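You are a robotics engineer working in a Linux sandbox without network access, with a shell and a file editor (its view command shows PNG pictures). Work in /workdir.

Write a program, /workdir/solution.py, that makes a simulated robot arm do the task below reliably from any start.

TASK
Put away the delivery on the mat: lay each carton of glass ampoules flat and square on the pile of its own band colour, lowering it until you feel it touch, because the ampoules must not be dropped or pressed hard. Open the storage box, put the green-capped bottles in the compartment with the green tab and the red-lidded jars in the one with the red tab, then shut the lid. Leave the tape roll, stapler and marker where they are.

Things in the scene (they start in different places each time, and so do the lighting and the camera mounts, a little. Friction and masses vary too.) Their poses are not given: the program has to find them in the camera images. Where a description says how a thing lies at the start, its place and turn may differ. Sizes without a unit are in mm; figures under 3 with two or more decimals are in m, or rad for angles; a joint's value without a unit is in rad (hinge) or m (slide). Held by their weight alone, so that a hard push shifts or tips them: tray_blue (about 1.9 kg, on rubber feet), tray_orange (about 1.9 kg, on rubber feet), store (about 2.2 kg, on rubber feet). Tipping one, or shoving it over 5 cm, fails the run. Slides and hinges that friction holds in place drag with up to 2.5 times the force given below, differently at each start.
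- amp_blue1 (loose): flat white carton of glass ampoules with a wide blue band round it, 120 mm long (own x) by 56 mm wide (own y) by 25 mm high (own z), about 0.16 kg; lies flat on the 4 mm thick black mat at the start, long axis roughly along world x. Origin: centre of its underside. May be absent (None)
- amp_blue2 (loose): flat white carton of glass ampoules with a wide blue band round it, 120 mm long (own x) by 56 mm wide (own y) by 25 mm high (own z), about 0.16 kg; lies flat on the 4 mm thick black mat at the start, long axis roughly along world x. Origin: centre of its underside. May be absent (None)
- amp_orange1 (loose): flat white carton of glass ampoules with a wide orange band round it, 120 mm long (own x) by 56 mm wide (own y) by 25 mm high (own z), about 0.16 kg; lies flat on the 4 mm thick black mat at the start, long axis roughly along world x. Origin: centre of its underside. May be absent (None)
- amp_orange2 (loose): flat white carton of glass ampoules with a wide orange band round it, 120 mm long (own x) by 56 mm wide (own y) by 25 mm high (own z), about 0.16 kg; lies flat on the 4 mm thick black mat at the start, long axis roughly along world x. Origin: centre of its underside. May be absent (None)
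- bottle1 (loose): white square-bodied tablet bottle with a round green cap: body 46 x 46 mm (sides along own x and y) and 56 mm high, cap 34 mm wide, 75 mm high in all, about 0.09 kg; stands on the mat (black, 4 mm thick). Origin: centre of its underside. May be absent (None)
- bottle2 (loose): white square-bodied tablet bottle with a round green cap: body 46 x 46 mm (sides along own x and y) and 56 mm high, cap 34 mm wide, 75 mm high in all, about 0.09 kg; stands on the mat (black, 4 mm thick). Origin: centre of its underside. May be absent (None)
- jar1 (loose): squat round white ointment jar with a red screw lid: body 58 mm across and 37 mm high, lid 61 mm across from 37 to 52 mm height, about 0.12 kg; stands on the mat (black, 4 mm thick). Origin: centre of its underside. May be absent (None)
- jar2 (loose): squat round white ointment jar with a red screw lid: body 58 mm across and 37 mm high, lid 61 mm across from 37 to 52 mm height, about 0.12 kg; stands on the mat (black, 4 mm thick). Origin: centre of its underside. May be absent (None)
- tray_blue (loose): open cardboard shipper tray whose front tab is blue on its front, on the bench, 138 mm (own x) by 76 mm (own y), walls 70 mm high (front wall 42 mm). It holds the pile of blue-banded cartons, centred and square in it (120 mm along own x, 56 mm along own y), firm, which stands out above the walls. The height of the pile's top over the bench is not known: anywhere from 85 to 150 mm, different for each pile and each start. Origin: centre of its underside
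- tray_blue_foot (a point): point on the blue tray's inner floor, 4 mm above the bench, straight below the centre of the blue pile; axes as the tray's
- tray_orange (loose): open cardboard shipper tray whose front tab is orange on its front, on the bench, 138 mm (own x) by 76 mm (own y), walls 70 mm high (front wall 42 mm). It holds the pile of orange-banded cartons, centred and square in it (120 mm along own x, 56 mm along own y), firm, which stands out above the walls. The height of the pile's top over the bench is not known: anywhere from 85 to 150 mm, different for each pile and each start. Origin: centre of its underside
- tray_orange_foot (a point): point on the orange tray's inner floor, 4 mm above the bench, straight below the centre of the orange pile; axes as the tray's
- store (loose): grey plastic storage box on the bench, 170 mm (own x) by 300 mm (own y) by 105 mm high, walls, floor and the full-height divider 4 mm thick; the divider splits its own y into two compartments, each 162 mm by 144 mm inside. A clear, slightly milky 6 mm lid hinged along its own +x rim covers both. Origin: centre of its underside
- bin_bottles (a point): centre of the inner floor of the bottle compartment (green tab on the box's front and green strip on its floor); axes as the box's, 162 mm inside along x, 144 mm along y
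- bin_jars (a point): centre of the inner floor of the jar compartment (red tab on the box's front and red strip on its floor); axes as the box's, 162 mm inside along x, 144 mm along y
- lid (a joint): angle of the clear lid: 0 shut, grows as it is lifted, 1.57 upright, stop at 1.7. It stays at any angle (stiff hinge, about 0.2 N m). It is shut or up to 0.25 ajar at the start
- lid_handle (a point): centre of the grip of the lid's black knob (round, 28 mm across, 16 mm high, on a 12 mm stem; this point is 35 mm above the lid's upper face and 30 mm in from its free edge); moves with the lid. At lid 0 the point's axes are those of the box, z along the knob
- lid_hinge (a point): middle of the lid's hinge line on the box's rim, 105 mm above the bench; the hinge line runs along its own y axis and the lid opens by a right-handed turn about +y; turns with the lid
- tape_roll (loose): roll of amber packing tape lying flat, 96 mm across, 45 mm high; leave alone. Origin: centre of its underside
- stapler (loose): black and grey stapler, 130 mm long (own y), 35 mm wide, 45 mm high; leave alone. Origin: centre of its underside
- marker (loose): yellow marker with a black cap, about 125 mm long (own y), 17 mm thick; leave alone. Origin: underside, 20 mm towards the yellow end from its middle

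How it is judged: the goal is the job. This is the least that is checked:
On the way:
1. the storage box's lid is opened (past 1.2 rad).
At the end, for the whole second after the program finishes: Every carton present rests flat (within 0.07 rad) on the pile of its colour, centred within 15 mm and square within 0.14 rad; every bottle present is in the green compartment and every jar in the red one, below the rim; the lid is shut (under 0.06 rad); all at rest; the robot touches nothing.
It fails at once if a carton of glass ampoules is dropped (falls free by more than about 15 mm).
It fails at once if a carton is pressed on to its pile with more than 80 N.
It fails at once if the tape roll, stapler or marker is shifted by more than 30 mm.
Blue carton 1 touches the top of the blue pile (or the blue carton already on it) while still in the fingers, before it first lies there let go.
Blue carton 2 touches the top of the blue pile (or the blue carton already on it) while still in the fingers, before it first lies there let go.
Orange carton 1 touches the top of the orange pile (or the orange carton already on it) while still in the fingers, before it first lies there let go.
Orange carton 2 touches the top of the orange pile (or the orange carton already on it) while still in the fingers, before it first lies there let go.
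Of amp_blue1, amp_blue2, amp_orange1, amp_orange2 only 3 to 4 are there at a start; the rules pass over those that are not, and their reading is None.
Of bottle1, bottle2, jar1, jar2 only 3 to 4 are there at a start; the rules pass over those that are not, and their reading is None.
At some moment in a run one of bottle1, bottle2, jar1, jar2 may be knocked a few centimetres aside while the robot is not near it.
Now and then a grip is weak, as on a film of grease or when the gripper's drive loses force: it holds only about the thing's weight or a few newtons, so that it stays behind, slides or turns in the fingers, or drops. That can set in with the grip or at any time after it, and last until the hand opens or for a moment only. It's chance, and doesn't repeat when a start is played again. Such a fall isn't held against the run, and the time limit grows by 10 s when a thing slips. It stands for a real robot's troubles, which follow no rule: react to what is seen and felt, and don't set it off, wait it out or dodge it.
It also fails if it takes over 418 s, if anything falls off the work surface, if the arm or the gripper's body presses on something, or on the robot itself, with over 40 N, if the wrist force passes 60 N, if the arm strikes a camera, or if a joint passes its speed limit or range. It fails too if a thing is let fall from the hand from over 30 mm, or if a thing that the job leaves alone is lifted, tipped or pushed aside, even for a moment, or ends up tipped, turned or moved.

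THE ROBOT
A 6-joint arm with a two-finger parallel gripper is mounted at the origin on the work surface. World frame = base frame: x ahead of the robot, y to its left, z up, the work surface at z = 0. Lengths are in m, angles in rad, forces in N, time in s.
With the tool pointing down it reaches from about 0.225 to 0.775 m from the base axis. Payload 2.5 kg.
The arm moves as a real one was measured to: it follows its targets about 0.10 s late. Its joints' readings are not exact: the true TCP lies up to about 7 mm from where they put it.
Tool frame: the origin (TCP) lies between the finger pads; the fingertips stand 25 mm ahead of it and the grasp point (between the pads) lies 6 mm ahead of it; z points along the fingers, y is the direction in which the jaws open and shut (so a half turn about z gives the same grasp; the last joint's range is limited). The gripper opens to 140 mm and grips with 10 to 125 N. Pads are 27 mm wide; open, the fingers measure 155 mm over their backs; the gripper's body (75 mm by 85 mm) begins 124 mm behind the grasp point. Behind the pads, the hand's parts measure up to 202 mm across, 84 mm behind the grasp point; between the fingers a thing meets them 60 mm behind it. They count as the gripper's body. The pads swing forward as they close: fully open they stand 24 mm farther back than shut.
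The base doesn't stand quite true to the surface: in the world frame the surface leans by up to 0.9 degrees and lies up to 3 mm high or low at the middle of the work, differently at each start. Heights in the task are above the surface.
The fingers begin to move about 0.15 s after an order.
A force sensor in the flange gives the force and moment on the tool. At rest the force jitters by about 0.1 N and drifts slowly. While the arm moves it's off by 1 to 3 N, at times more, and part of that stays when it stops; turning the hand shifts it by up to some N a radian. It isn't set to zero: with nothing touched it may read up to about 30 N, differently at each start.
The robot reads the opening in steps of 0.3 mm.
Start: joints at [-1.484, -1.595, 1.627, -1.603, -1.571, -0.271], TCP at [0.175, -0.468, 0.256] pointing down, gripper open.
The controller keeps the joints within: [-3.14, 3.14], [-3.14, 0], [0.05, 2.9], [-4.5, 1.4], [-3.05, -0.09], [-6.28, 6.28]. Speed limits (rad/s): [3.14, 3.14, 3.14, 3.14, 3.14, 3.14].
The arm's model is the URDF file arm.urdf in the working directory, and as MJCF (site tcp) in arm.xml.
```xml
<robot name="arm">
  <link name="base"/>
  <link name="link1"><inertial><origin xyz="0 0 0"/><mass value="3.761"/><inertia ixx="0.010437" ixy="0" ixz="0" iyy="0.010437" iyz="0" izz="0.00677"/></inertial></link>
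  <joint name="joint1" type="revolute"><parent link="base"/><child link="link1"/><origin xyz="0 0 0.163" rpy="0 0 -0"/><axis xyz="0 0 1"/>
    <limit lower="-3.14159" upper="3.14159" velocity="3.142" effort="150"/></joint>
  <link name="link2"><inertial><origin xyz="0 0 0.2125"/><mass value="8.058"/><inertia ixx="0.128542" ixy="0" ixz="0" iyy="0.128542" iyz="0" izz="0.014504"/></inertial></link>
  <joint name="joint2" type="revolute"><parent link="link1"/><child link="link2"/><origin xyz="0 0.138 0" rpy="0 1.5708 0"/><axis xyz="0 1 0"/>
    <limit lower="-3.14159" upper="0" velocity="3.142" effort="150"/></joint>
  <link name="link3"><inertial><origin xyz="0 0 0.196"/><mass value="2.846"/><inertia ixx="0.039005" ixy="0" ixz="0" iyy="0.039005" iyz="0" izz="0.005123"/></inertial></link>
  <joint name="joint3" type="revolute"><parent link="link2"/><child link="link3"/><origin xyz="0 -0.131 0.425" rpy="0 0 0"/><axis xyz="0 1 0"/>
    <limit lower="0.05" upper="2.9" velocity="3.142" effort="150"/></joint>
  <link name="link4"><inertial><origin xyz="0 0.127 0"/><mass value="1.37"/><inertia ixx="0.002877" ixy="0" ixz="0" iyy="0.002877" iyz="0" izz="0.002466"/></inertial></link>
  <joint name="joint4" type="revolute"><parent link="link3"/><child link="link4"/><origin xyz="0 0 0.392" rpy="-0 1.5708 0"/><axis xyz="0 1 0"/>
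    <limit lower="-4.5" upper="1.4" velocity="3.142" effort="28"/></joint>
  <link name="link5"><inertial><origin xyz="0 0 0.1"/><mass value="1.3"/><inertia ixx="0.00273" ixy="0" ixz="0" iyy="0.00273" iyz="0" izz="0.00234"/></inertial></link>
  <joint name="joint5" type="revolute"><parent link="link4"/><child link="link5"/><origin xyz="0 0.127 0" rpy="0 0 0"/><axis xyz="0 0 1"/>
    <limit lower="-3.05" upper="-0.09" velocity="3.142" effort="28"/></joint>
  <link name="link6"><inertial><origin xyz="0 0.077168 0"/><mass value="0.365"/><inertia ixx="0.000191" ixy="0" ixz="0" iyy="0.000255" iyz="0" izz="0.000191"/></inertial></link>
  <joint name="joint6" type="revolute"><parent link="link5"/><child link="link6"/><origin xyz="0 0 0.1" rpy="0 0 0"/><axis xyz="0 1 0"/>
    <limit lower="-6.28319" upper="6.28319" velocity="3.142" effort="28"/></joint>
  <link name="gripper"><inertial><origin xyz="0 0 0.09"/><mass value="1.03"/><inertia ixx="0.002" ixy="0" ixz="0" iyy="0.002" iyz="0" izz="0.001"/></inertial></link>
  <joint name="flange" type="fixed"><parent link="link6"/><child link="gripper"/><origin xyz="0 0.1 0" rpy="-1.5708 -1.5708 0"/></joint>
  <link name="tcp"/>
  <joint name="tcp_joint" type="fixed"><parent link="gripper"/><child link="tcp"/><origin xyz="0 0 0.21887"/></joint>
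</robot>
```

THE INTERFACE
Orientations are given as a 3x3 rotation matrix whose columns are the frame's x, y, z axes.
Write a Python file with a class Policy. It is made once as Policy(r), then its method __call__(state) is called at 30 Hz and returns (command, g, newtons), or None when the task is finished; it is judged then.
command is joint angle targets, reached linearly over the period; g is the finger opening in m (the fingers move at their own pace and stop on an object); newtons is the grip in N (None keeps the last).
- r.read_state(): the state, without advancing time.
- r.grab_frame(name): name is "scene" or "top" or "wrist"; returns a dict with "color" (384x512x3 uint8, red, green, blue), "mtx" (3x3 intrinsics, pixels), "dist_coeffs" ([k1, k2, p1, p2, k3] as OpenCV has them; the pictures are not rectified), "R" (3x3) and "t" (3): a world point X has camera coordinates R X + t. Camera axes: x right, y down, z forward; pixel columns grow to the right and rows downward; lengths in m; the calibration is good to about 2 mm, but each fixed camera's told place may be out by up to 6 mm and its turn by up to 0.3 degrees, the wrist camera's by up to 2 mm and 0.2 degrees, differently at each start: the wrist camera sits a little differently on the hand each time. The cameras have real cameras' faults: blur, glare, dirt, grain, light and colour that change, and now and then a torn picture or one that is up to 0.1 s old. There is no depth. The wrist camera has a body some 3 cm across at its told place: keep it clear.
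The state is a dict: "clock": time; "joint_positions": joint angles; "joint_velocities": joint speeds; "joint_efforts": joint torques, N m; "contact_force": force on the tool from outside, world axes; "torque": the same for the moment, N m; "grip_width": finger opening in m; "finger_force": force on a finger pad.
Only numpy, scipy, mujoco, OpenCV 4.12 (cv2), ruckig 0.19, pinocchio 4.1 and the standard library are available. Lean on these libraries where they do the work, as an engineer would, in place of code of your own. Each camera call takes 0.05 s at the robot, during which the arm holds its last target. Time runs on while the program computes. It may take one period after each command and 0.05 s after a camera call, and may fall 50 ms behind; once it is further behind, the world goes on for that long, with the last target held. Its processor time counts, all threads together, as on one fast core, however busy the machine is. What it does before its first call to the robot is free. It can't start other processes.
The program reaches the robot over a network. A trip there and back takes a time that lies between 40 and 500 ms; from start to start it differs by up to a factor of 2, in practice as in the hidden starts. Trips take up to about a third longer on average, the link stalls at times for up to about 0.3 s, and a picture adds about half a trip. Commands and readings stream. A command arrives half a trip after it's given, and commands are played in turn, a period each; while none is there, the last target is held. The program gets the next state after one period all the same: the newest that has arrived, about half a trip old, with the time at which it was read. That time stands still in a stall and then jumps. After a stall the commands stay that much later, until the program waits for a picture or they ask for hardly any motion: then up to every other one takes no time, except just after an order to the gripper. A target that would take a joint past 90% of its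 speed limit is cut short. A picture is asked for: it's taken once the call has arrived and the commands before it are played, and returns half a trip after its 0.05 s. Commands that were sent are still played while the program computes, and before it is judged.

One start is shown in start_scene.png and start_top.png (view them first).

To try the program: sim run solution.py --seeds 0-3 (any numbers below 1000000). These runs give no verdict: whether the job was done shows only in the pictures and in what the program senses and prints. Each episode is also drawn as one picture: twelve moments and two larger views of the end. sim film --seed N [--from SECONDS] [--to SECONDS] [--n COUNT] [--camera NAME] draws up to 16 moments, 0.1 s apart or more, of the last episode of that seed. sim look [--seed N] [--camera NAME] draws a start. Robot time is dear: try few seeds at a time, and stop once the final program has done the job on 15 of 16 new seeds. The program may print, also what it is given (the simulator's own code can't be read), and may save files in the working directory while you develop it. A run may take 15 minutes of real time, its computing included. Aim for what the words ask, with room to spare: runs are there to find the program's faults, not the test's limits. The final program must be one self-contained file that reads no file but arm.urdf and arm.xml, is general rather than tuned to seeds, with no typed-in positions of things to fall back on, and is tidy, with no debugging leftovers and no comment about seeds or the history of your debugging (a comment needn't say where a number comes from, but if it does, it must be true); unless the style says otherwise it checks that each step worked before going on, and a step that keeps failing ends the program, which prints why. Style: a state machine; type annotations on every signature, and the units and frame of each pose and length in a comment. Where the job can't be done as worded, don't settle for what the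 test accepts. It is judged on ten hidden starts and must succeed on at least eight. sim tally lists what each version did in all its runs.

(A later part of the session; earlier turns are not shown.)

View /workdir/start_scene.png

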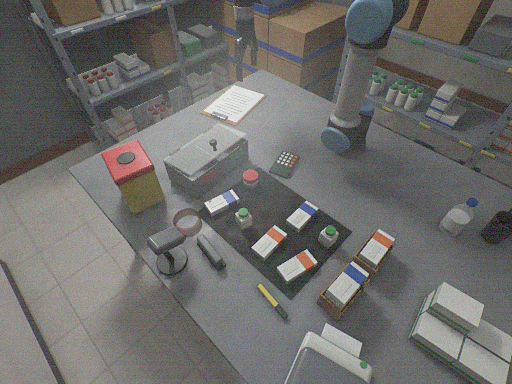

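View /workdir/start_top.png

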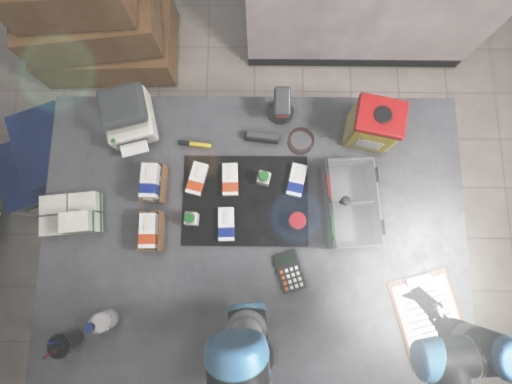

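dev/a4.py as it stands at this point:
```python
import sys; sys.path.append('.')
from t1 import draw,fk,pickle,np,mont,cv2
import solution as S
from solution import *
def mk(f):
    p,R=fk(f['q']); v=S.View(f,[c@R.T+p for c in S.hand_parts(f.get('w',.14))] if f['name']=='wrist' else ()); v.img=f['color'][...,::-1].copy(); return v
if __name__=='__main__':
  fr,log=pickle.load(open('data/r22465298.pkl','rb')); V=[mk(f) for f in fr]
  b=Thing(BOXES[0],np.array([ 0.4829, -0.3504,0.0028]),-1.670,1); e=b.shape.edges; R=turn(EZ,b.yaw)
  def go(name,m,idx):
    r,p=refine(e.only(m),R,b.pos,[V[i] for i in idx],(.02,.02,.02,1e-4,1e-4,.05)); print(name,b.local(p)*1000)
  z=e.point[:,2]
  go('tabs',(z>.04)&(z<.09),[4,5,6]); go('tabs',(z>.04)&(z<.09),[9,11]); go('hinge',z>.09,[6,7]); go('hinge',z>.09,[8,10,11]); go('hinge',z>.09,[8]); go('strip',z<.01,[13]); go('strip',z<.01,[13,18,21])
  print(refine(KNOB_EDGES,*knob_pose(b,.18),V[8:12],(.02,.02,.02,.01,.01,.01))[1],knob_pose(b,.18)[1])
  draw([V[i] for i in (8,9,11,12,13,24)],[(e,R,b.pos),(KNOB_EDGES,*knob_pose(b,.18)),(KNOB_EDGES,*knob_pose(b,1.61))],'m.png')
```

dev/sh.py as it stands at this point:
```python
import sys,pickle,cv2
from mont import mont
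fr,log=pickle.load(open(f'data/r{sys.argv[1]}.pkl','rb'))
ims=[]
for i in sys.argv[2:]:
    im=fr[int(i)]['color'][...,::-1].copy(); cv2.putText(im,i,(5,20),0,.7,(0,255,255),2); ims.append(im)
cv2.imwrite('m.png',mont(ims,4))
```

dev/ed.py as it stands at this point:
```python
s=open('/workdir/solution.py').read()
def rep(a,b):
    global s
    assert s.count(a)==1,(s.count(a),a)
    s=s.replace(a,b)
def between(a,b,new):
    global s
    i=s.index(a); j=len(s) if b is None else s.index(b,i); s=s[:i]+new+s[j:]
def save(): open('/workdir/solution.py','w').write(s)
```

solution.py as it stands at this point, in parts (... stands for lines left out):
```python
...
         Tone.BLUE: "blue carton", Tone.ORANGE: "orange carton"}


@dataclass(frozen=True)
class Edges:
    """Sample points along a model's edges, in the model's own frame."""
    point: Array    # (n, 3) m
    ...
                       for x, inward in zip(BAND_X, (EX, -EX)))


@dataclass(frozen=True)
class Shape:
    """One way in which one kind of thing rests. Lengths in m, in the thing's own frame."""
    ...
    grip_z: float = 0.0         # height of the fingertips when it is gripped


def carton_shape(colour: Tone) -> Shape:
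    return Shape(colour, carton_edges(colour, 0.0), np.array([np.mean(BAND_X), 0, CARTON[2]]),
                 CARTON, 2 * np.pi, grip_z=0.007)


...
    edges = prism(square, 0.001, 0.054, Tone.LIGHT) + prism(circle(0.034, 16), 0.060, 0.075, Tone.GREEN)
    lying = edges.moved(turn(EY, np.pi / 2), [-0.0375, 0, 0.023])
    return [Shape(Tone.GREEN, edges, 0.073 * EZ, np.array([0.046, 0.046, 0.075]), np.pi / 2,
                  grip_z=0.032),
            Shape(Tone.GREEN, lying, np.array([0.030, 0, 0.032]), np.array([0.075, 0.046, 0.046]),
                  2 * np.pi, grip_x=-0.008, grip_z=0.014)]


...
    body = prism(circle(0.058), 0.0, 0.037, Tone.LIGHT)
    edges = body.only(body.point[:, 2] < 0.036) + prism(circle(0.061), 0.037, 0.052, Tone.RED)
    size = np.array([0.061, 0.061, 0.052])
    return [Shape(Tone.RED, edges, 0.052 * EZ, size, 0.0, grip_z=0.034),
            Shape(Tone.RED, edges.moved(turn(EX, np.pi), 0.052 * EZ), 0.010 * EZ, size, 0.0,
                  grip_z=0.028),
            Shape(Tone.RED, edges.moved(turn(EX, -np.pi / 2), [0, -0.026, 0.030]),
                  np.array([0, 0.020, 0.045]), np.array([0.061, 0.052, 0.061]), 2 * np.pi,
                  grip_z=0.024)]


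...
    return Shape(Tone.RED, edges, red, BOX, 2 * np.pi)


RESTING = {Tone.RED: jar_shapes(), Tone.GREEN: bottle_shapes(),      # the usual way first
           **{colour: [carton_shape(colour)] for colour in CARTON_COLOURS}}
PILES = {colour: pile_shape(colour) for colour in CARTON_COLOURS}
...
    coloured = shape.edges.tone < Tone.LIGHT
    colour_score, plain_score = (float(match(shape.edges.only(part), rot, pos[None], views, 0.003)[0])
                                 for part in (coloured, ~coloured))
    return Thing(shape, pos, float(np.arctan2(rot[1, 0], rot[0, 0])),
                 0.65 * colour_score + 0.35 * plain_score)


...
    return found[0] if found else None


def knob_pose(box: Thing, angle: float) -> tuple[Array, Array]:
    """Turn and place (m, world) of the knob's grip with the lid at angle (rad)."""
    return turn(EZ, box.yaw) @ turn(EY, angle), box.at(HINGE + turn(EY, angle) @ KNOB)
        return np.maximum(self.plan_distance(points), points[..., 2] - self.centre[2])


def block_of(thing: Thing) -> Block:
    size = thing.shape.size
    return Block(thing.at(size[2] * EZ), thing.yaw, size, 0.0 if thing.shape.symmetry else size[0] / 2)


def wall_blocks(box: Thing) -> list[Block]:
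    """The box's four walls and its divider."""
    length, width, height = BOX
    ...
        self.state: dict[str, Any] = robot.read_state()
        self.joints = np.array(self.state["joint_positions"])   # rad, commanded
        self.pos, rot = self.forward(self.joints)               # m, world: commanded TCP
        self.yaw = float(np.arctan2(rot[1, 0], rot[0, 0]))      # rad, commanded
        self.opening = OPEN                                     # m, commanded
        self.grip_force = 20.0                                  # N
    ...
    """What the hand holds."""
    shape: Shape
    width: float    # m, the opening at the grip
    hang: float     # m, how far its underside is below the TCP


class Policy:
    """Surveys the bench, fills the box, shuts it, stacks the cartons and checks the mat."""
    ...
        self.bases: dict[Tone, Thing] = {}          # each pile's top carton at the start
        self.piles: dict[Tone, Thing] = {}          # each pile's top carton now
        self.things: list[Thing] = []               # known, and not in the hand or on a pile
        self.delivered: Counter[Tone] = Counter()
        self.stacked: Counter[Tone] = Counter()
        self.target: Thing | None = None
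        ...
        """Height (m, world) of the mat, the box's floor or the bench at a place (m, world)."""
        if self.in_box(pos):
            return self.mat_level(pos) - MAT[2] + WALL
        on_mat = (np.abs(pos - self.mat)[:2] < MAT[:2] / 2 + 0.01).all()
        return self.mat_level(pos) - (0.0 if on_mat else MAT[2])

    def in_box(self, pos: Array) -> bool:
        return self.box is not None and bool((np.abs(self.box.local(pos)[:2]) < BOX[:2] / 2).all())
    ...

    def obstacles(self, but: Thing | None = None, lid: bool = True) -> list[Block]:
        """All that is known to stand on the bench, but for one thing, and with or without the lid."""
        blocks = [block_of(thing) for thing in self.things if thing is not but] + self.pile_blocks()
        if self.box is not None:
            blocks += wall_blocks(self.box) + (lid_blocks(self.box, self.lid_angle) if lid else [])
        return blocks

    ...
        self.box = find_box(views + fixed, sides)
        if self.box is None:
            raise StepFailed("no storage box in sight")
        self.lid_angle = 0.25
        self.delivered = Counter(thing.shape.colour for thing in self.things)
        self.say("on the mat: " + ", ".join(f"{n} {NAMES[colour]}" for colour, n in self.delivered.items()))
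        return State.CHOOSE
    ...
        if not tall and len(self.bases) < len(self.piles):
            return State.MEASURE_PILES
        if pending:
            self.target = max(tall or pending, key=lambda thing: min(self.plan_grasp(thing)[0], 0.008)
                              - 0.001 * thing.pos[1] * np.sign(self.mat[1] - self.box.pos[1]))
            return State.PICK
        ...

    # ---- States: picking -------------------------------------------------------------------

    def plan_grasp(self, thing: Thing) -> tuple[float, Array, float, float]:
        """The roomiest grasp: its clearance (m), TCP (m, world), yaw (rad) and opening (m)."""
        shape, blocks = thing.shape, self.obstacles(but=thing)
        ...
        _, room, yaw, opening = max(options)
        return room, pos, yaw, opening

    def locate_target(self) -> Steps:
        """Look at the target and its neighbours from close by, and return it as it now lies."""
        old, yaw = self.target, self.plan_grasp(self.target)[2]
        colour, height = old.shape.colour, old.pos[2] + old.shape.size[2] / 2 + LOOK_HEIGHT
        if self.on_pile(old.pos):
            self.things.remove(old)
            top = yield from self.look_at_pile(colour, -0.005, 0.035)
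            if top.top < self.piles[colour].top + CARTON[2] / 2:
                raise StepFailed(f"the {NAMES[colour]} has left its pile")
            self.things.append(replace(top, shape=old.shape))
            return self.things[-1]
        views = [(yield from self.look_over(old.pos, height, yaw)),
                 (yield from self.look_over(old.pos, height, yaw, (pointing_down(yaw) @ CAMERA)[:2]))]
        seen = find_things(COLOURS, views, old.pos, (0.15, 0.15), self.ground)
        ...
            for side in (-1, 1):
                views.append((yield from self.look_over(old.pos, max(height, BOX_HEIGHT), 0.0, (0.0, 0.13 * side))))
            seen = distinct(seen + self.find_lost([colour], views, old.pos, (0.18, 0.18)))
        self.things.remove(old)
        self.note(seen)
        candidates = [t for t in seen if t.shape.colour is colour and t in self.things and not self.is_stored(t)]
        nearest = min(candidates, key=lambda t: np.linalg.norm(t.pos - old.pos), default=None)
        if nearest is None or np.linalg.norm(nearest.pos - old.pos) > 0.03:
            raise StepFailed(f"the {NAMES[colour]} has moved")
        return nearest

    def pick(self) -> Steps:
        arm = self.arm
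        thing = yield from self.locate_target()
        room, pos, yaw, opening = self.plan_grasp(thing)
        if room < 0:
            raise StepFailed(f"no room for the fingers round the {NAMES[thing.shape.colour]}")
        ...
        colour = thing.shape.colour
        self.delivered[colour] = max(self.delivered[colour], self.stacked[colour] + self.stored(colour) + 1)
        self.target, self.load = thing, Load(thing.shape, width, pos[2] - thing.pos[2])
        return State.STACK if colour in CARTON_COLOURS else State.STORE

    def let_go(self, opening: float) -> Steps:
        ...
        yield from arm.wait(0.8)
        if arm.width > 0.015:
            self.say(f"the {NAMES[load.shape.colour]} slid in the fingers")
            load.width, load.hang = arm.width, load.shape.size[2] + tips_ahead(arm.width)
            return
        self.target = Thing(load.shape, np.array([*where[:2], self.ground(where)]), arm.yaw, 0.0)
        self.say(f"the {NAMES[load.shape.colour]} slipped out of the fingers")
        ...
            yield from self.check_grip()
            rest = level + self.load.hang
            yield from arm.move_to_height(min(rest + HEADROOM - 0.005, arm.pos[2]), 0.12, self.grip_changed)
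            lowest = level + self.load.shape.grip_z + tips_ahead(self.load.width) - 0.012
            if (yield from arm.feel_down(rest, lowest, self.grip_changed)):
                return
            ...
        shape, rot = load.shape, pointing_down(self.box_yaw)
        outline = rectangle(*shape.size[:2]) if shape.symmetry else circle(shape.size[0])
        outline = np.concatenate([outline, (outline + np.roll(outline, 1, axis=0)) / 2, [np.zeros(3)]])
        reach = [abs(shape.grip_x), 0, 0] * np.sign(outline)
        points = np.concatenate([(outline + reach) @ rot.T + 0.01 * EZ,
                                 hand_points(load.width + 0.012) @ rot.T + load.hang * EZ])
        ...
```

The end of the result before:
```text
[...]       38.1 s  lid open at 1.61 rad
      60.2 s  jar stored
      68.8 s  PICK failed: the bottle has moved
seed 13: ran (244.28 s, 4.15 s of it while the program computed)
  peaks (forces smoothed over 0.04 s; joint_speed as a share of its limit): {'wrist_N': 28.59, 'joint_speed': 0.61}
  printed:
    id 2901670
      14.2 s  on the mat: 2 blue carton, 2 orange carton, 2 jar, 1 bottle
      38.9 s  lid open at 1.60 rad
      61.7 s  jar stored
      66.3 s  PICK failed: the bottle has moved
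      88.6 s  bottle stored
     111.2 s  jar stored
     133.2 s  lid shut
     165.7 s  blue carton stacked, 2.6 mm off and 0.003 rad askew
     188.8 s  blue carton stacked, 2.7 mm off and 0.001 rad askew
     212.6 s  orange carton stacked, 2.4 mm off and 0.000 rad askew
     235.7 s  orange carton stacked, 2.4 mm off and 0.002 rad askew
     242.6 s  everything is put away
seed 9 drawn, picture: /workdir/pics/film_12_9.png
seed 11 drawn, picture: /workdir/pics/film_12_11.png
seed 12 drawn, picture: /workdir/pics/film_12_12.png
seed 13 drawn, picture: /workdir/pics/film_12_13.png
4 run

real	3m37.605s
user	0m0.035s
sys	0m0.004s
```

```bash
cd /workdir; tail -n 12 data/r1902361.txt; sim film --seed 12 --from 68 --to 77.4 --n 8 --camera wrist; grep -hE "feel|knob|box|bench" data/r*.txt
```

View /workdir/pics/film_12_12.png

```text
  40.6      box RED[] [ 0.5234 -0.3541 -0.0011] -1.479 s0.66
  44.4      find_things #17 cpu0.18 BLUE[0] [ 0.6244 -0.0375  0.0059] -0.117 s0.82 | RED[0] [ 0.6502 -0.1489  0.0095] 0.000 s0.68 | BLUE[0] [ 0.5227 -0.1161  0.0023] -0.111 s0.66
  50.0      picked (0.012, array([ 0.6502, -0.1489,  0.0652]), 0.785398206257435, np.float64(0.08499999999999999)) w 0.060279
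  50.0      slot [-0.038   0.074   0.0061]
  57.6      feel True above expected 5.8 peak 11.7 end [-2.845   3.0974 11.5603]
  60.2      find_things #18 cpu0.00 RED[0] [ 0.5949 -0.3094  0.0052] -0.000 s0.75
  60.2 == jar stored
  64.6      find_things #20 cpu0.09 RED[0] [0.6079 0.2189 0.0069] -0.000 s0.81 | GREEN[0] [0.7526 0.1056 0.005 ] 1.002 s0.75 | BLUE[0] [ 0.6204 -0.0391  0.0075] -0.165 s0.53
  68.8      find_things #22 cpu0.13 GREEN[0] [0.7526 0.1053 0.0057] 1.018 s0.76
  68.8      find_things #22 cpu0.13 GREEN[0] [0.7512 0.1054 0.0122] 1.002 s0.75
  68.8 == PICK failed: the bottle has moved
  72.9      find_things #24 cpu0.09 RED[0] [0.6059 0.221  0.0052] 0.000 s0.79 | GREEN[0] [0.7501 0.108  0.0056] 0.974 s0.76 | BLUE[0] [ 0.6179 -0.0384  0.0043] -0.137 s0.56
picture: /workdir/pics/part_0_12.png
  13.2      bench [0.55   0.03   0.0023] [0.0041 0.0004 0.    ]
  13.2      find_box #8 cpu1.56 RED[] [ 0.3915 -0.3544  0.0018] -1.503 s0.64
  21.2      box RED[] [ 0.3977 -0.3529 -0.0016] -1.512 s0.45
  24.3      find_knob #12 cpu0.03 (0.0653587043728645, array([ 0.3952, -0.2979,  0.1545]))
  37.2      find_knob #14 cpu0.02 (1.5894375370407485, array([ 0.4085, -0.4823,  0.2464]))
  39.4      box RED[] [ 0.3985 -0.3519 -0.0026] -1.516 s0.55
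  59.2      feel True above expected 4.7 peak 13.6 end [-1.1615  2.9229 12.9699]
  79.1      feel True above expected 6.6 peak 25.2 end [-1.6367  6.8003 24.863 ]
  99.6      feel True above expected 8.6 peak 32.6 end [-2.2376  7.8968 32.4505]
 106.3      find_knob #28 cpu0.02 (1.6071689621028558, array([ 0.4083, -0.4836,  0.2437]))
 118.8      feel True above expected -2.3 peak 17.2 end [ 1.8873 13.318  11.272 ]
 123.3      find_knob #30 cpu0.02 (0.02617502268210048, array([ 0.399 , -0.2974,  0.1473]))
 149.5      feel True above expected -1.6 peak 13.0 end [-4.4774 -2.5517 12.2858]
 171.6      feel True above expected -1.0 peak 14.3 end [-2.5014 -1.3284  7.2366]
 192.3      feel True above expected 1.0 peak 10.0 end [-0.372  -0.6431  1.8026]
 213.2      feel True above expected -0.9 peak 12.6 end [-1.8001 -1.3813  4.4969]
  13.8      bench [ 0.54    0.03   -0.0015] [ 0.0101 -0.0083  0.    ]
  13.8      find_box #8 cpu0.79 RED[] [ 0.5254 -0.3479  0.0011] -1.564 s0.59
  20.9      box RED[] [ 0.5337 -0.3457 -0.0014] -1.571 s0.50
  24.1      find_knob #12 cpu0.03 (0.22805546465383253, array([ 0.5319, -0.3012,  0.1765]))
  37.1      find_knob #14 cpu0.02 (1.5959015176842257, array([ 0.5335, -0.4758,  0.2444]))
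  39.4      box RED[] [ 0.5358 -0.3461 -0.0016] -1.575 s0.66
  57.5      feel True above expected 0.2 peak 16.1 end [-2.8005  3.5693 16.0804]
  82.9      feel True above expected -9.6 peak 14.6 end [-3.8339  3.5178 14.59  ]
 108.3      feel True above expected 2.4 peak 13.1 end [-2.4245  2.4586 13.0993]
 128.2      feel True above expected 15.3 peak 27.4 end [-6.7415  4.8781 27.4332]
 135.0      find_knob #31 cpu0.02 (1.6015829004043, array([ 0.5333, -0.4765,  0.2425]))
 148.6      feel True above expected -3.1 peak 16.0 end [ 3.0266  9.9494 16.0464]
 153.2      find_knob #33 cpu0.02 (0.004407048880440412, array([ 0.5358, -0.291 ,  0.1451]))
 180.2      feel True above expected -1.2 peak 12.3 end [-4.2876 -2.3266 12.1394]
 202.2      feel True above expected -1.4 peak 12.7 end [-3.5819 -1.4082 11.7793]
 224.0      feel True above expected -0.9 peak 13.1 end [-5.5157 -1.2275 13.141 ]
  14.0      bench [0.54   0.03   0.0034] [0.0309 0.0003 0.    ]
  14.0      find_box #8 cpu1.12 RED[] [ 0.5213 -0.3573  0.0068] -1.483 s0.65
  21.4      box RED[] [ 0.5235 -0.3547 -0.0001] -1.480 s0.54
  24.8      find_knob #12 cpu0.03 (0.21260724941552372, array([ 0.5183, -0.3087,  0.1762]))
  38.1      find_knob #14 cpu0.02 (1.6067653697261868, array([ 0.5347, -0.4862,  0.2463]))
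  40.6      box RED[] [ 0.5234 -0.3541 -0.0011] -1.479 s0.66
  57.6      feel True above expected 5.8 peak 11.7 end [-2.845   3.0974 11.5603]
  14.2      bench [0.55   0.04   0.0043] [0.0001 0.0011 0.    ]
  14.2      find_box #8 cpu0.75 RED[] [ 0.406  -0.3481  0.0024] -1.641 s0.64
  21.5      box RED[] [ 0.4129 -0.3459  0.0013] -1.640 s0.51
  25.1      find_knob #12 cpu0.04 (0.1408932682952725, array([ 0.416 , -0.296 ,  0.1675]))
  38.9      find_knob #14 cpu0.02 (1.599897657525791, array([ 0.4061, -0.4762,  0.2465]))
  41.4      box RED[] [ 0.4138 -0.346   0.0006] -1.640 s0.65
  58.9      feel True above expected 2.9 peak 14.9 end [-1.8072  1.882  14.8655]
  85.8      feel True above expected 1.1 peak 14.0 end [-1.0334  2.4836 13.9581]
 108.0      feel True above expected 3.5 peak 14.2 end [-2.1239  1.7919 14.207 ]
 115.2      find_knob #28 cpu0.02 (1.5996249703350394, array([ 0.406 , -0.4763,  0.246 ]))
 128.3      feel True above expected -1.7 peak 18.3 end [ 2.1529 11.3836 18.3167]
 133.2      find_knob #30 cpu0.02 (0.019731744485777192, array([ 0.4204, -0.2924,  0.1493]))
 161.5      feel True above expected 0.8 peak 14.1 end [-3.5793 -2.7803 13.8562]
 184.7      feel True above expected 0.0 peak 13.4 end [-3.698  -1.4394 13.3973]
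 208.4      feel True above expected -1.0 peak 14.7 end [-4.3794 -1.4631 14.7393]
 231.5      feel True above expected -3.2 peak 15.8 end [-1.2026 -1.1609  2.8118]
```

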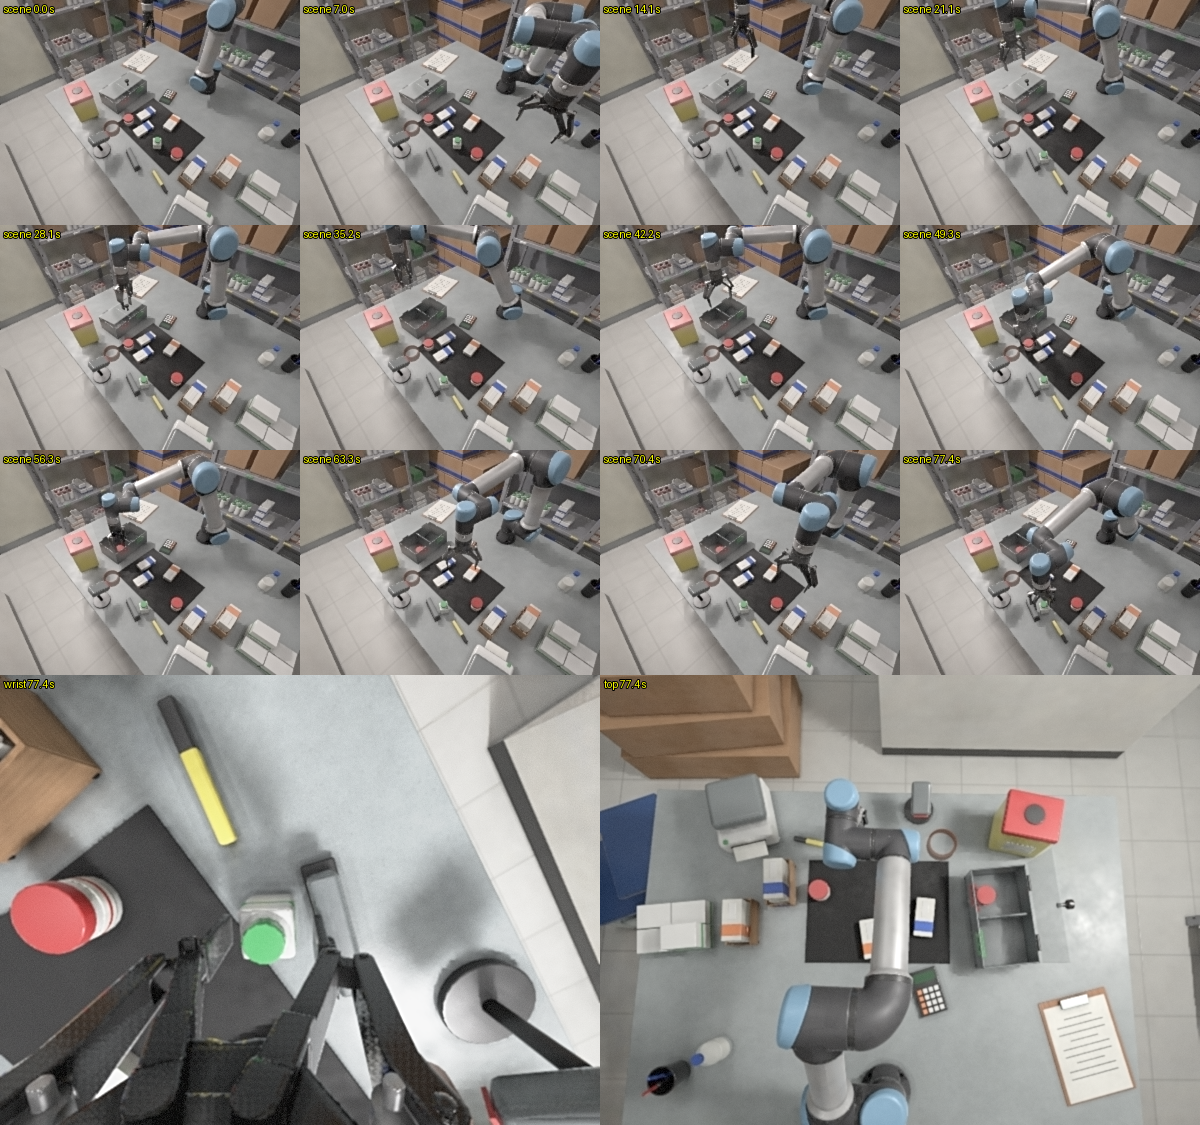

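```bash
cd /workdir; cat > dev/a5.py <<'E'
from a4 import *
import glob
ims=[]
for fn in ['old/r22521655.pkl','data/r1413484.pkl','data/r1902361.pkl','data/r2901670.pkl']:
    fr,_=pickle.load(open(fn,'rb'))
    for k,z in ((0,.02),(1,.02),(4,.02),(6,.02)):
        v=mk(fr[k]); g=plan_grid(np.array([.8,0.0,z]),(.17,.37),.0015)[::-1,::-1]; p=v.project(g)[0].astype('f4')
        im=cv2.remap(cv2.undistort(v.img,fr[k]['mtx'],fr[k]['dist_coeffs']),p[...,0],p[...,1],cv2.INTER_CUBIC); ims.append(im)
cv2.imwrite('m1.png',mont(ims,4))
E
python dev/a5.py; cp old/r22521655.pkl data/; python dev/sh.py 1902361 18 19 20 21 22 23 4 6
```

View /workdir/m1.png

```text
Traceback (most recent call last):
  File "/workdir/dev/sh.py", line 6, in <module>
    im=fr[int(i)]['color'][...,::-1].copy(); cv2.putText(im,i,(5,20),0,.7,(0,255,255),2); ims.append(im)
       ~~^^^^^^^^
IndexError: list index out of range
```

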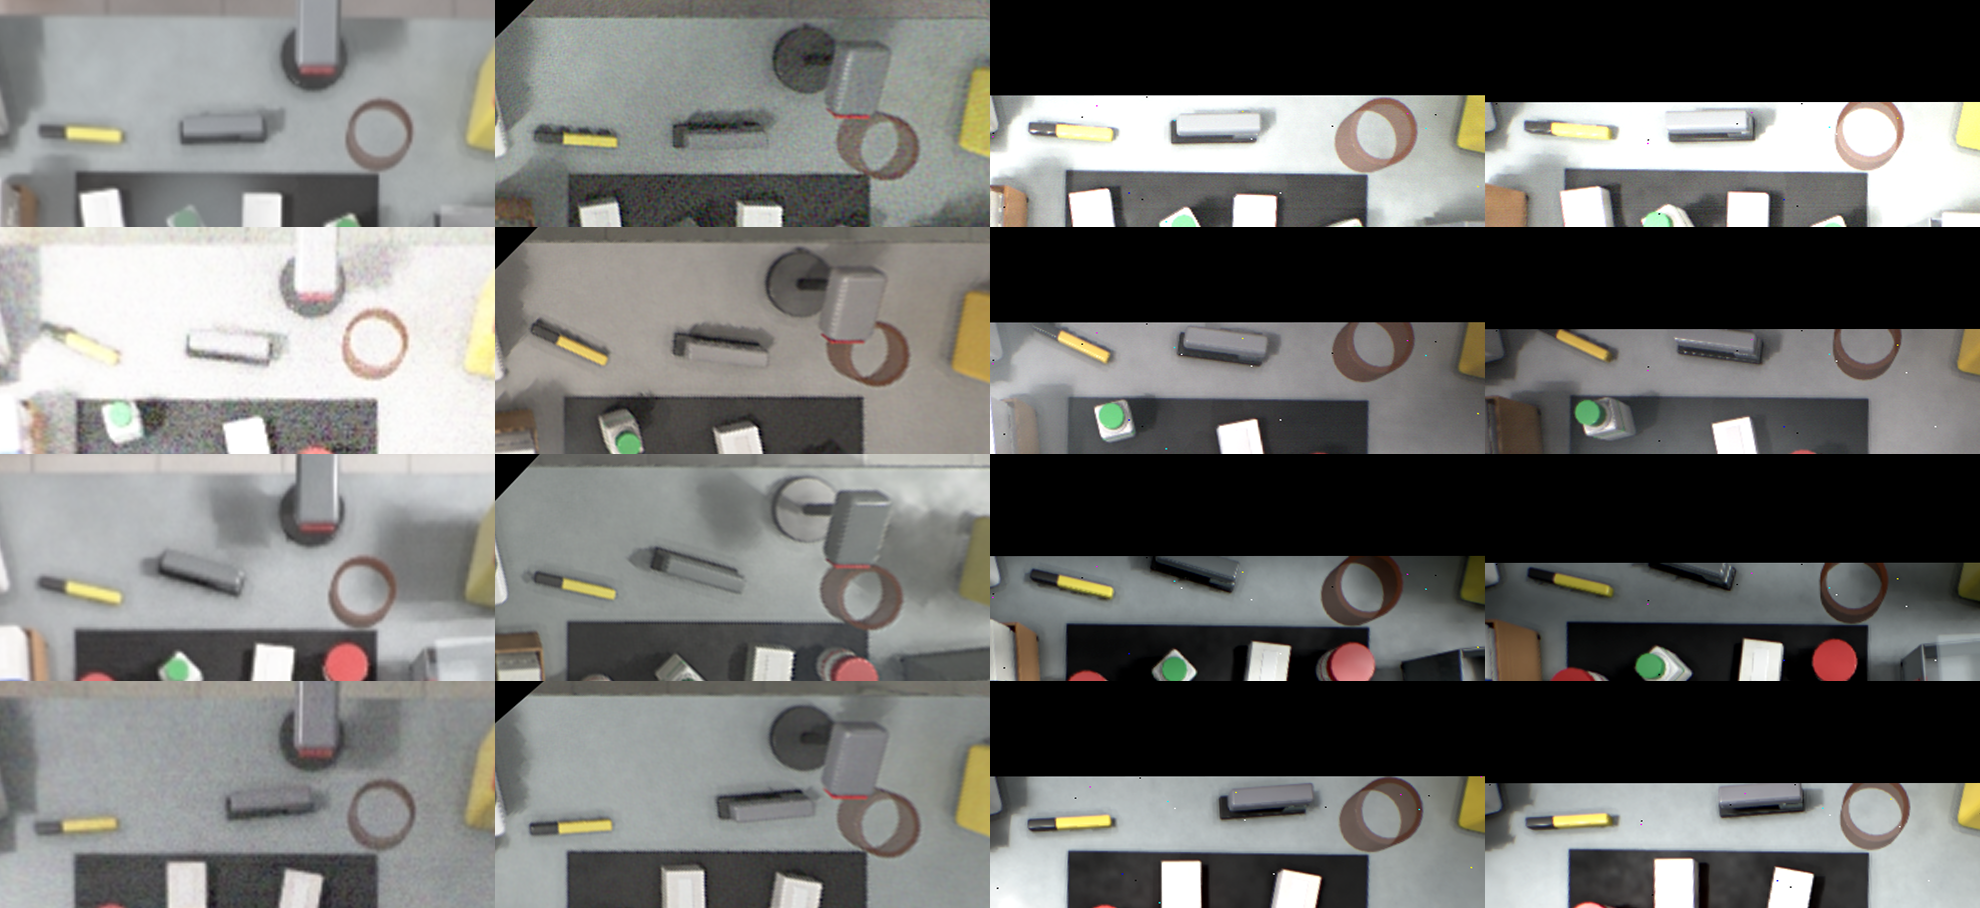

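```bash
cd /workdir; cat > dev/e3.py <<'E'
from ed import *
between("@dataclass(frozen=True)\nclass Shape","def carton_shape",'''@dataclass(frozen=True)
class Grip:
    """A way to grip a thing from above with the jaws along its y. In m, its own frame."""
    width: float
    tips: float         # height of the fingertips
    x: float = 0.0


@dataclass(frozen=True)
class Shape:
    """One way in which one kind of thing rests. Lengths in m, in the thing's own frame."""
    colour: Tone
    edges: Edges
    spot: Array                     # centre of the coloured patch
    size: Array                     # length, width, height
    symmetry: float                 # turn (rad) after which it looks the same; 0 if round
    grips: tuple[Grip, ...] = ()    # the preferred one first


''')
rep("CARTON, 2 * np.pi, grip_z=0.007)","CARTON, 2 * np.pi, (Grip(CARTON[1], 0.007),))")
rep("grip_z=0.032),","(Grip(0.046, 0.032), Grip(0.034, 0.061))),")
rep("grip_x=-0.008, grip_z=0.014)]","(Grip(0.046, 0.014, -0.008),))]")
rep("grip_z=0.034),","(Grip(0.061, 0.034),)),")
rep("grip_z=0.028),","(Grip(0.058, 0.028),)),")
rep("grip_z=0.024)]","(Grip(0.052, 0.024),))]")
rep("RESTING = {",'''def bystander_shapes() -> list[Shape]:
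    """The things to leave alone: the tape roll, the stapler and the marker (cap towards +x)."""
    tape = prism(circle(0.096), 0.0, 0.045, Tone.DARK)
    stapler = (prism(rectangle(0.130, 0.035), 0.0, 0.012, Tone.DARK)
               + prism(rectangle(0.120, 0.028), 0.025, 0.045, Tone.DARK))
    marker = (prism(rectangle(0.085, 0.016), 0.004, 0.013, Tone.ORANGE).moved(np.eye(3), -0.020 * EX)
              + prism(rectangle(0.040, 0.016), 0.004, 0.013, Tone.DARK).moved(np.eye(3), 0.0425 * EX))
    return [Shape(Tone.DARK, tape, np.zeros(3), np.array([0.096, 0.096, 0.045]), 0.0),
            Shape(Tone.DARK, stapler, np.zeros(3), np.array([0.130, 0.035, 0.045]), np.pi),
            Shape(Tone.DARK, marker, np.zeros(3), np.array([0.125, 0.017, 0.017]), 2 * np.pi)]


BYSTANDERS = bystander_shapes()
RESTING = {''')
rep("def knob_pose(",'''def fit_bystander(thing: Thing, views: Sequence[View]) -> Thing:
    """Refit a thing to leave alone, whose place is good to about a centimetre."""
    edges, rot = thing.shape.edges, turn(EZ, thing.yaw)
    places = plan_grid(thing.pos, (0.012, 0.012), 0.004).reshape(-1, 3)
    pos = places[match(edges, rot, places, views, 0.005).argmax()]
    rot, pos = refine(edges, rot, pos, views, (0.01, 0.01, 0.001, 1e-4, 1e-4, 0.2))
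    return Thing(thing.shape, pos, heading(rot), float(match(edges, rot, pos[None], views, 0.004)[0]))


def find_bystander(shape: Shape, overhead: View, views: Sequence[View], places: Array) -> Thing:
    """The likeliest pose of a thing to leave alone, near one of places (n, 3; m, world)."""
    sparse, guesses = shape.edges.only(slice(None, None, 3)), []
    for yaw in np.arange(0, max(shape.symmetry, 0.1), np.pi / 12):
        scores = match(sparse, turn(EZ, yaw), places, [overhead], 0.007)
        guesses += [Thing(shape, places[i], yaw, scores[i]) for i in np.argsort(-scores)[:20]]
    return max((fit_bystander(guess, views) for guess in distinct(guesses, 0.0)[:4]),
               key=lambda thing: thing.score)


def knob_pose(''')
rep("def wrap(",'''def heading(rot: Array) -> float:
    """The direction (rad) in the plan of a frame's x axis."""
    return float(np.arctan2(rot[1, 0], rot[0, 0]))


def wrap(''')
rep("""Thing(shape, pos, float(np.arctan2(rot[1, 0], rot[0, 0])),
                 0.65""","Thing(shape, pos, heading(rot), 0.65")
rep("self.yaw = float(np.arctan2(rot[1, 0], rot[0, 0]))      #","self.yaw = heading(rot)                                 #")
between("def block_of","def wall_blocks",'''def block_of(thing: Thing, margin: float = 0.0) -> Block:
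    """The thing as an obstacle, grown by margin (m) all round."""
    size = thing.shape.size + margin * np.array([2, 2, 1])
    return Block(thing.at(size[2] * EZ), thing.yaw, size, 0.0 if thing.shape.symmetry else size[0] / 2)


''')
rep("""if thing is not but] + self.pile_blocks()
""","""if thing is not but]
        blocks += [block_of(thing, 0.004) for thing in self.bystanders] + self.pile_blocks()
""")
rep("        self.delivered: Counter","        self.bystanders: list[Thing] = []           # to be left alone\n        self.delivered: Counter")
rep("""        self.lid_angle = 0.25
""","""        around = plan_grid(mat - MAT[2] * EZ, MAT[:2] / 2 + 0.13, 0.008).reshape(-1, 3)
        around = around[self.off_mat(around) > 0.01]
        self.bystanders = [find_bystander(shape, fixed[0], views + fixed, around) for shape in BYSTANDERS]
        self.lid_angle = 0.25
""")
rep("""        on_mat = (np.abs(pos - self.mat)[:2] < MAT[:2] / 2 + 0.01).all()
        return self.mat_level(pos) - (0.0 if on_mat else MAT[2])
""",'''        return self.mat_level(pos) - (0.0 if self.off_mat(pos) < 0.01 else MAT[2])

    def off_mat(self, points: Array) -> Array:
        """How far (m) world points are beyond the mat's edge, negative over the mat."""
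        return Block(self.mat, 0.0, MAT).plan_distance(points)
''')
rep("@dataclass\nclass Load:",'''@dataclass(frozen=True)
class Grasp:
    pos: Array      # m, world: the TCP
    yaw: float      # rad
    opening: float  # m, on the way in
    width: float    # m, expected once the fingers have closed
    room: float     # m, the least clearance round the fingers


@dataclass
class Load:''')
rep("""    hang: float     # m, how far its underside is below the TCP
""","""    hang: float     # m, how far its underside is below the TCP
    doubt: float = 0.0  # m, by how much less than that it may hang
""")
between("    def plan_grasp","    def locate_target",'''    def plan_grasp(self, thing: Thing) -> Grasp:
        """The roomiest grasp, with the fingers over the mat and little turning where possible."""
        shape, blocks = thing.shape, self.obstacles(but=thing)
        blocks = [block for block in blocks if block.plan_distance(thing.pos) < 0.15]
        if self.on_pile(thing.pos):
            blocks = [block for block in blocks if block.plan_distance(thing.pos) > 0]
        usual = self.box_yaw / 2 if shape.colour in CONTAINER_COLOURS else 0.0
        step = min(shape.symmetry, np.pi) or np.pi / 12
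        yaws = [wrap(thing.yaw + k * step - usual) + usual for k in range(round(2 * np.pi / step))]
        options = []
        for (rank, grip), yaw, spare in product(enumerate(shape.grips), yaws, (0.024, 0.018, 0.012)):
            pos = thing.at([grip.x, 0, grip.tips + tips_ahead(grip.width)])
            points = hand_points(grip.width + spare) @ pointing_down(yaw).T + pos
            free = clearance(points, blocks)
            stray = self.off_mat(points[points[:, 2] < thing.pos[2] + 0.055]).max(initial=0.0)
            grasp = Grasp(pos, yaw, grip.width + spare, grip.width, min(free, spare / 2))
            options.append((grasp.room + 0.1 * min(free, 0.025) - 0.1 * stray
                            - 0.004 * rank - 0.001 * abs(yaw - usual), grasp))
        return max(options, key=lambda option: option[0])[1]

''')
rep("self.plan_grasp(thing)[0]","self.plan_grasp(thing).room")
rep("self.plan_grasp(self.target)[2]","self.plan_grasp(self.target).yaw")
rep("""        colour, height = old.shape.colour, old.pos[2] + old.shape.size[2] / 2 + LOOK_HEIGHT
""","""        colour, height = old.shape.colour, old.pos[2] + old.shape.size[2] / 2 + LOOK_HEIGHT
        if self.off_mat(old.pos) > 0:
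            height = max(height, 0.23)      # clear of whatever else stands on the bench
""")
rep("""        self.things.remove(old)
        self.note(seen)
""","""        self.things.remove(old)
        self.note(seen)
        for i, bystander in enumerate(self.bystanders):
            if block_of(bystander).plan_distance(old.pos) < 0.07:
                refitted = fit_bystander(bystander, views)
                self.bystanders[i] = refitted if refitted.score > MIN_SCORE else bystander
""")
between("        room, pos, yaw, opening = self.plan_grasp(thing)","        return State.STACK if",'''        grasp, colour = self.plan_grasp(thing), thing.shape.colour
        if grasp.room < 0:
            raise StepFailed(f"no room for the fingers round the {NAMES[colour]}")
        near = skyline(grasp.pos, grasp.pos, 0.06, self.obstacles(lid=False))
        arm.opening = grasp.opening
        yield from arm.move(within_reach(np.array([*grasp.pos[:2], arm.pos[2]])), grasp.yaw)
        yield from arm.move(np.array([*grasp.pos[:2], max(thing.top, near) + 0.04]))
        yield from arm.set_fingers(grasp.opening)
        yield from arm.descend(grasp.pos[2], CAREFUL)
        width = yield from arm.grip(HOLD_FORCE)
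        if abs(width - grasp.width) > 0.007:
            yield from self.let_go(grasp.opening)
            raise StepFailed(f"the fingers closed to {width * 1000:.0f} mm on the {NAMES[colour]}")
        self.things.remove(thing)
        self.delivered[colour] = max(self.delivered[colour], self.stacked[colour] + self.stored(colour) + 1)
        # Heights are taken the same way as that of the destination, so that their errors cancel.
        underside = thing.pos[2]
        if colour in CONTAINER_COLOURS and underside < self.ground(thing.pos) + 0.015:
            underside = self.ground(thing.pos)
        self.target, self.load = thing, Load(thing.shape, width, grasp.pos[2] - underside)
''')
rep("""            load.width, load.hang = arm.width, load.shape.size[2] + tips_ahead(arm.width)
""","""            hang = load.shape.size[2] + tips_ahead(arm.width)
            self.load = Load(load.shape, arm.width, hang, load.doubt + hang - load.hang)
""")
rep("lowest = level + self.load.shape.grip_z + tips_ahead(self.load.width) - 0.012","lowest = rest - self.load.doubt - 0.012")
rep("abs(shape.grip_x)","abs(shape.grips[0].x)")
rep("@dataclass\nclass Load:","@dataclass(frozen=True)\nclass Load:")
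save()
E
cd dev; python e3.py; cd ..; cat > dev/a6.py <<'E'
from a4 import *
import glob,time
np.set_printoptions(precision=4,suppress=True)
ims=[]
for fn in sorted(set(glob.glob('old/r*.pkl')+glob.glob('data/r*.pkl')+glob.glob('data/s*.pkl')))[:16]:
    fr,_=pickle.load(open(fn,'rb')); V=[mk(f) for f in fr[:8]]; t0=time.process_time()
    mat=find_mat(V[0]); around = plan_grid(mat - MAT[2] * EZ, MAT[:2] / 2 + 0.13, 0.008).reshape(-1, 3)
    around=around[Block(mat,0.,MAT).plan_distance(around)>.01]
    B=[find_bystander(s,V[0],V,around) for s in BYSTANDERS]; print(fn,round(time.process_time()-t0,2),[(b.pos,round(b.yaw,2),round(b.score,2)) for b in B])
    draw([V[0],V[4]],[(b.shape.edges,turn(EZ,b.yaw),b.pos) for b in B],'m.png',2); m=cv2.imread('m.png'); ims.append(np.vstack([m[220:360,300:900],m[0:140,1324:1924]]))
cv2.imwrite('m.png',mont(ims,3))
E
rm data/r22521655.pkl; python dev/a6.py
```

View /workdir/m.png

```text
data/r1413484.pkl 1.91 [(array([ 0.3207, -0.1256, -0.0004]), -0.1, 0.5), (array([ 0.2941, -0.1021, -0.0007]), 0.27, 0.52), (array([ 0.8021,  0.2501, -0.0002]), 1.14, 0.6)]
data/r1748373.pkl 2.02 [(array([ 0.7785, -0.2046,  0.0003]), -0.03, 0.45), (array([ 0.7694,  0.0081, -0.0003]), 1.32, 0.38), (array([0.7617, 0.2538, 0.0001]), 1.57, 0.73)]
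data/r1902361.pkl 1.89 [(array([ 0.3173, -0.117 , -0.0004]), 0.03, 0.5), (array([ 0.2944, -0.0932, -0.001 ]), 0.27, 0.5), (array([0.7745, 0.2494, 0.0005]), 1.36, 0.71)]
data/r2901670.pkl 1.92 [(array([ 0.766 , -0.2097,  0.0004]), 0.02, 0.56), (array([ 0.2908, -0.1035, -0.0005]), 0.26, 0.49), (array([0.7606, 0.2532, 0.0001]), 1.62, 0.77)]
data/s0.pkl 1.93 [(array([ 0.7728, -0.2041,  0.0003]), 0.0, 0.72), (array([0.7306, 0.268 , 0.0001]), 0.58, 0.35), (array([0.7727, 0.2506, 0.0001]), 1.53, 0.46)]
data/s1.pkl 1.95 [(array([ 0.8012, -0.2151, -0.0004]), -0.03, 0.72), (array([0.3178, 0.3189, 0.0006]), -0.04, 0.54), (array([ 0.7655,  0.2355, -0.    ]), 1.6, 0.77)]
data/s2.pkl 1.57 [(array([ 0.799, -0.198,  0.   ]), -0.04, 0.61), (array([ 0.4431,  0.3143, -0.0001]), -0.01, 0.4), (array([0.7926, 0.2539, 0.0001]), 1.05, 0.45)]
data/s3.pkl 1.78 [(array([ 0.7701, -0.1716,  0.0003]), 0.02, 0.54), (array([0.754 , 0.014 , 0.0002]), 1.56, 0.49), (array([0.7454, 0.2209, 0.0001]), 1.91, 0.74)]
old/r22465298.pkl 1.84 [(array([ 0.3176, -0.1218, -0.0003]), 0.02, 0.5), (array([ 0.7534,  0.0132, -0.0001]), 1.54, 0.64), (array([0.7527, 0.2206, 0.0004]), 2.06, 0.57)]
old/r22521655.pkl 1.89 [(array([ 0.7643, -0.2029,  0.0006]), -0.05, 0.55), (array([ 0.7297,  0.2696, -0.0001]), 0.51, 0.38), (array([0.7735, 0.251 , 0.0004]), 1.52, 0.73)]
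```

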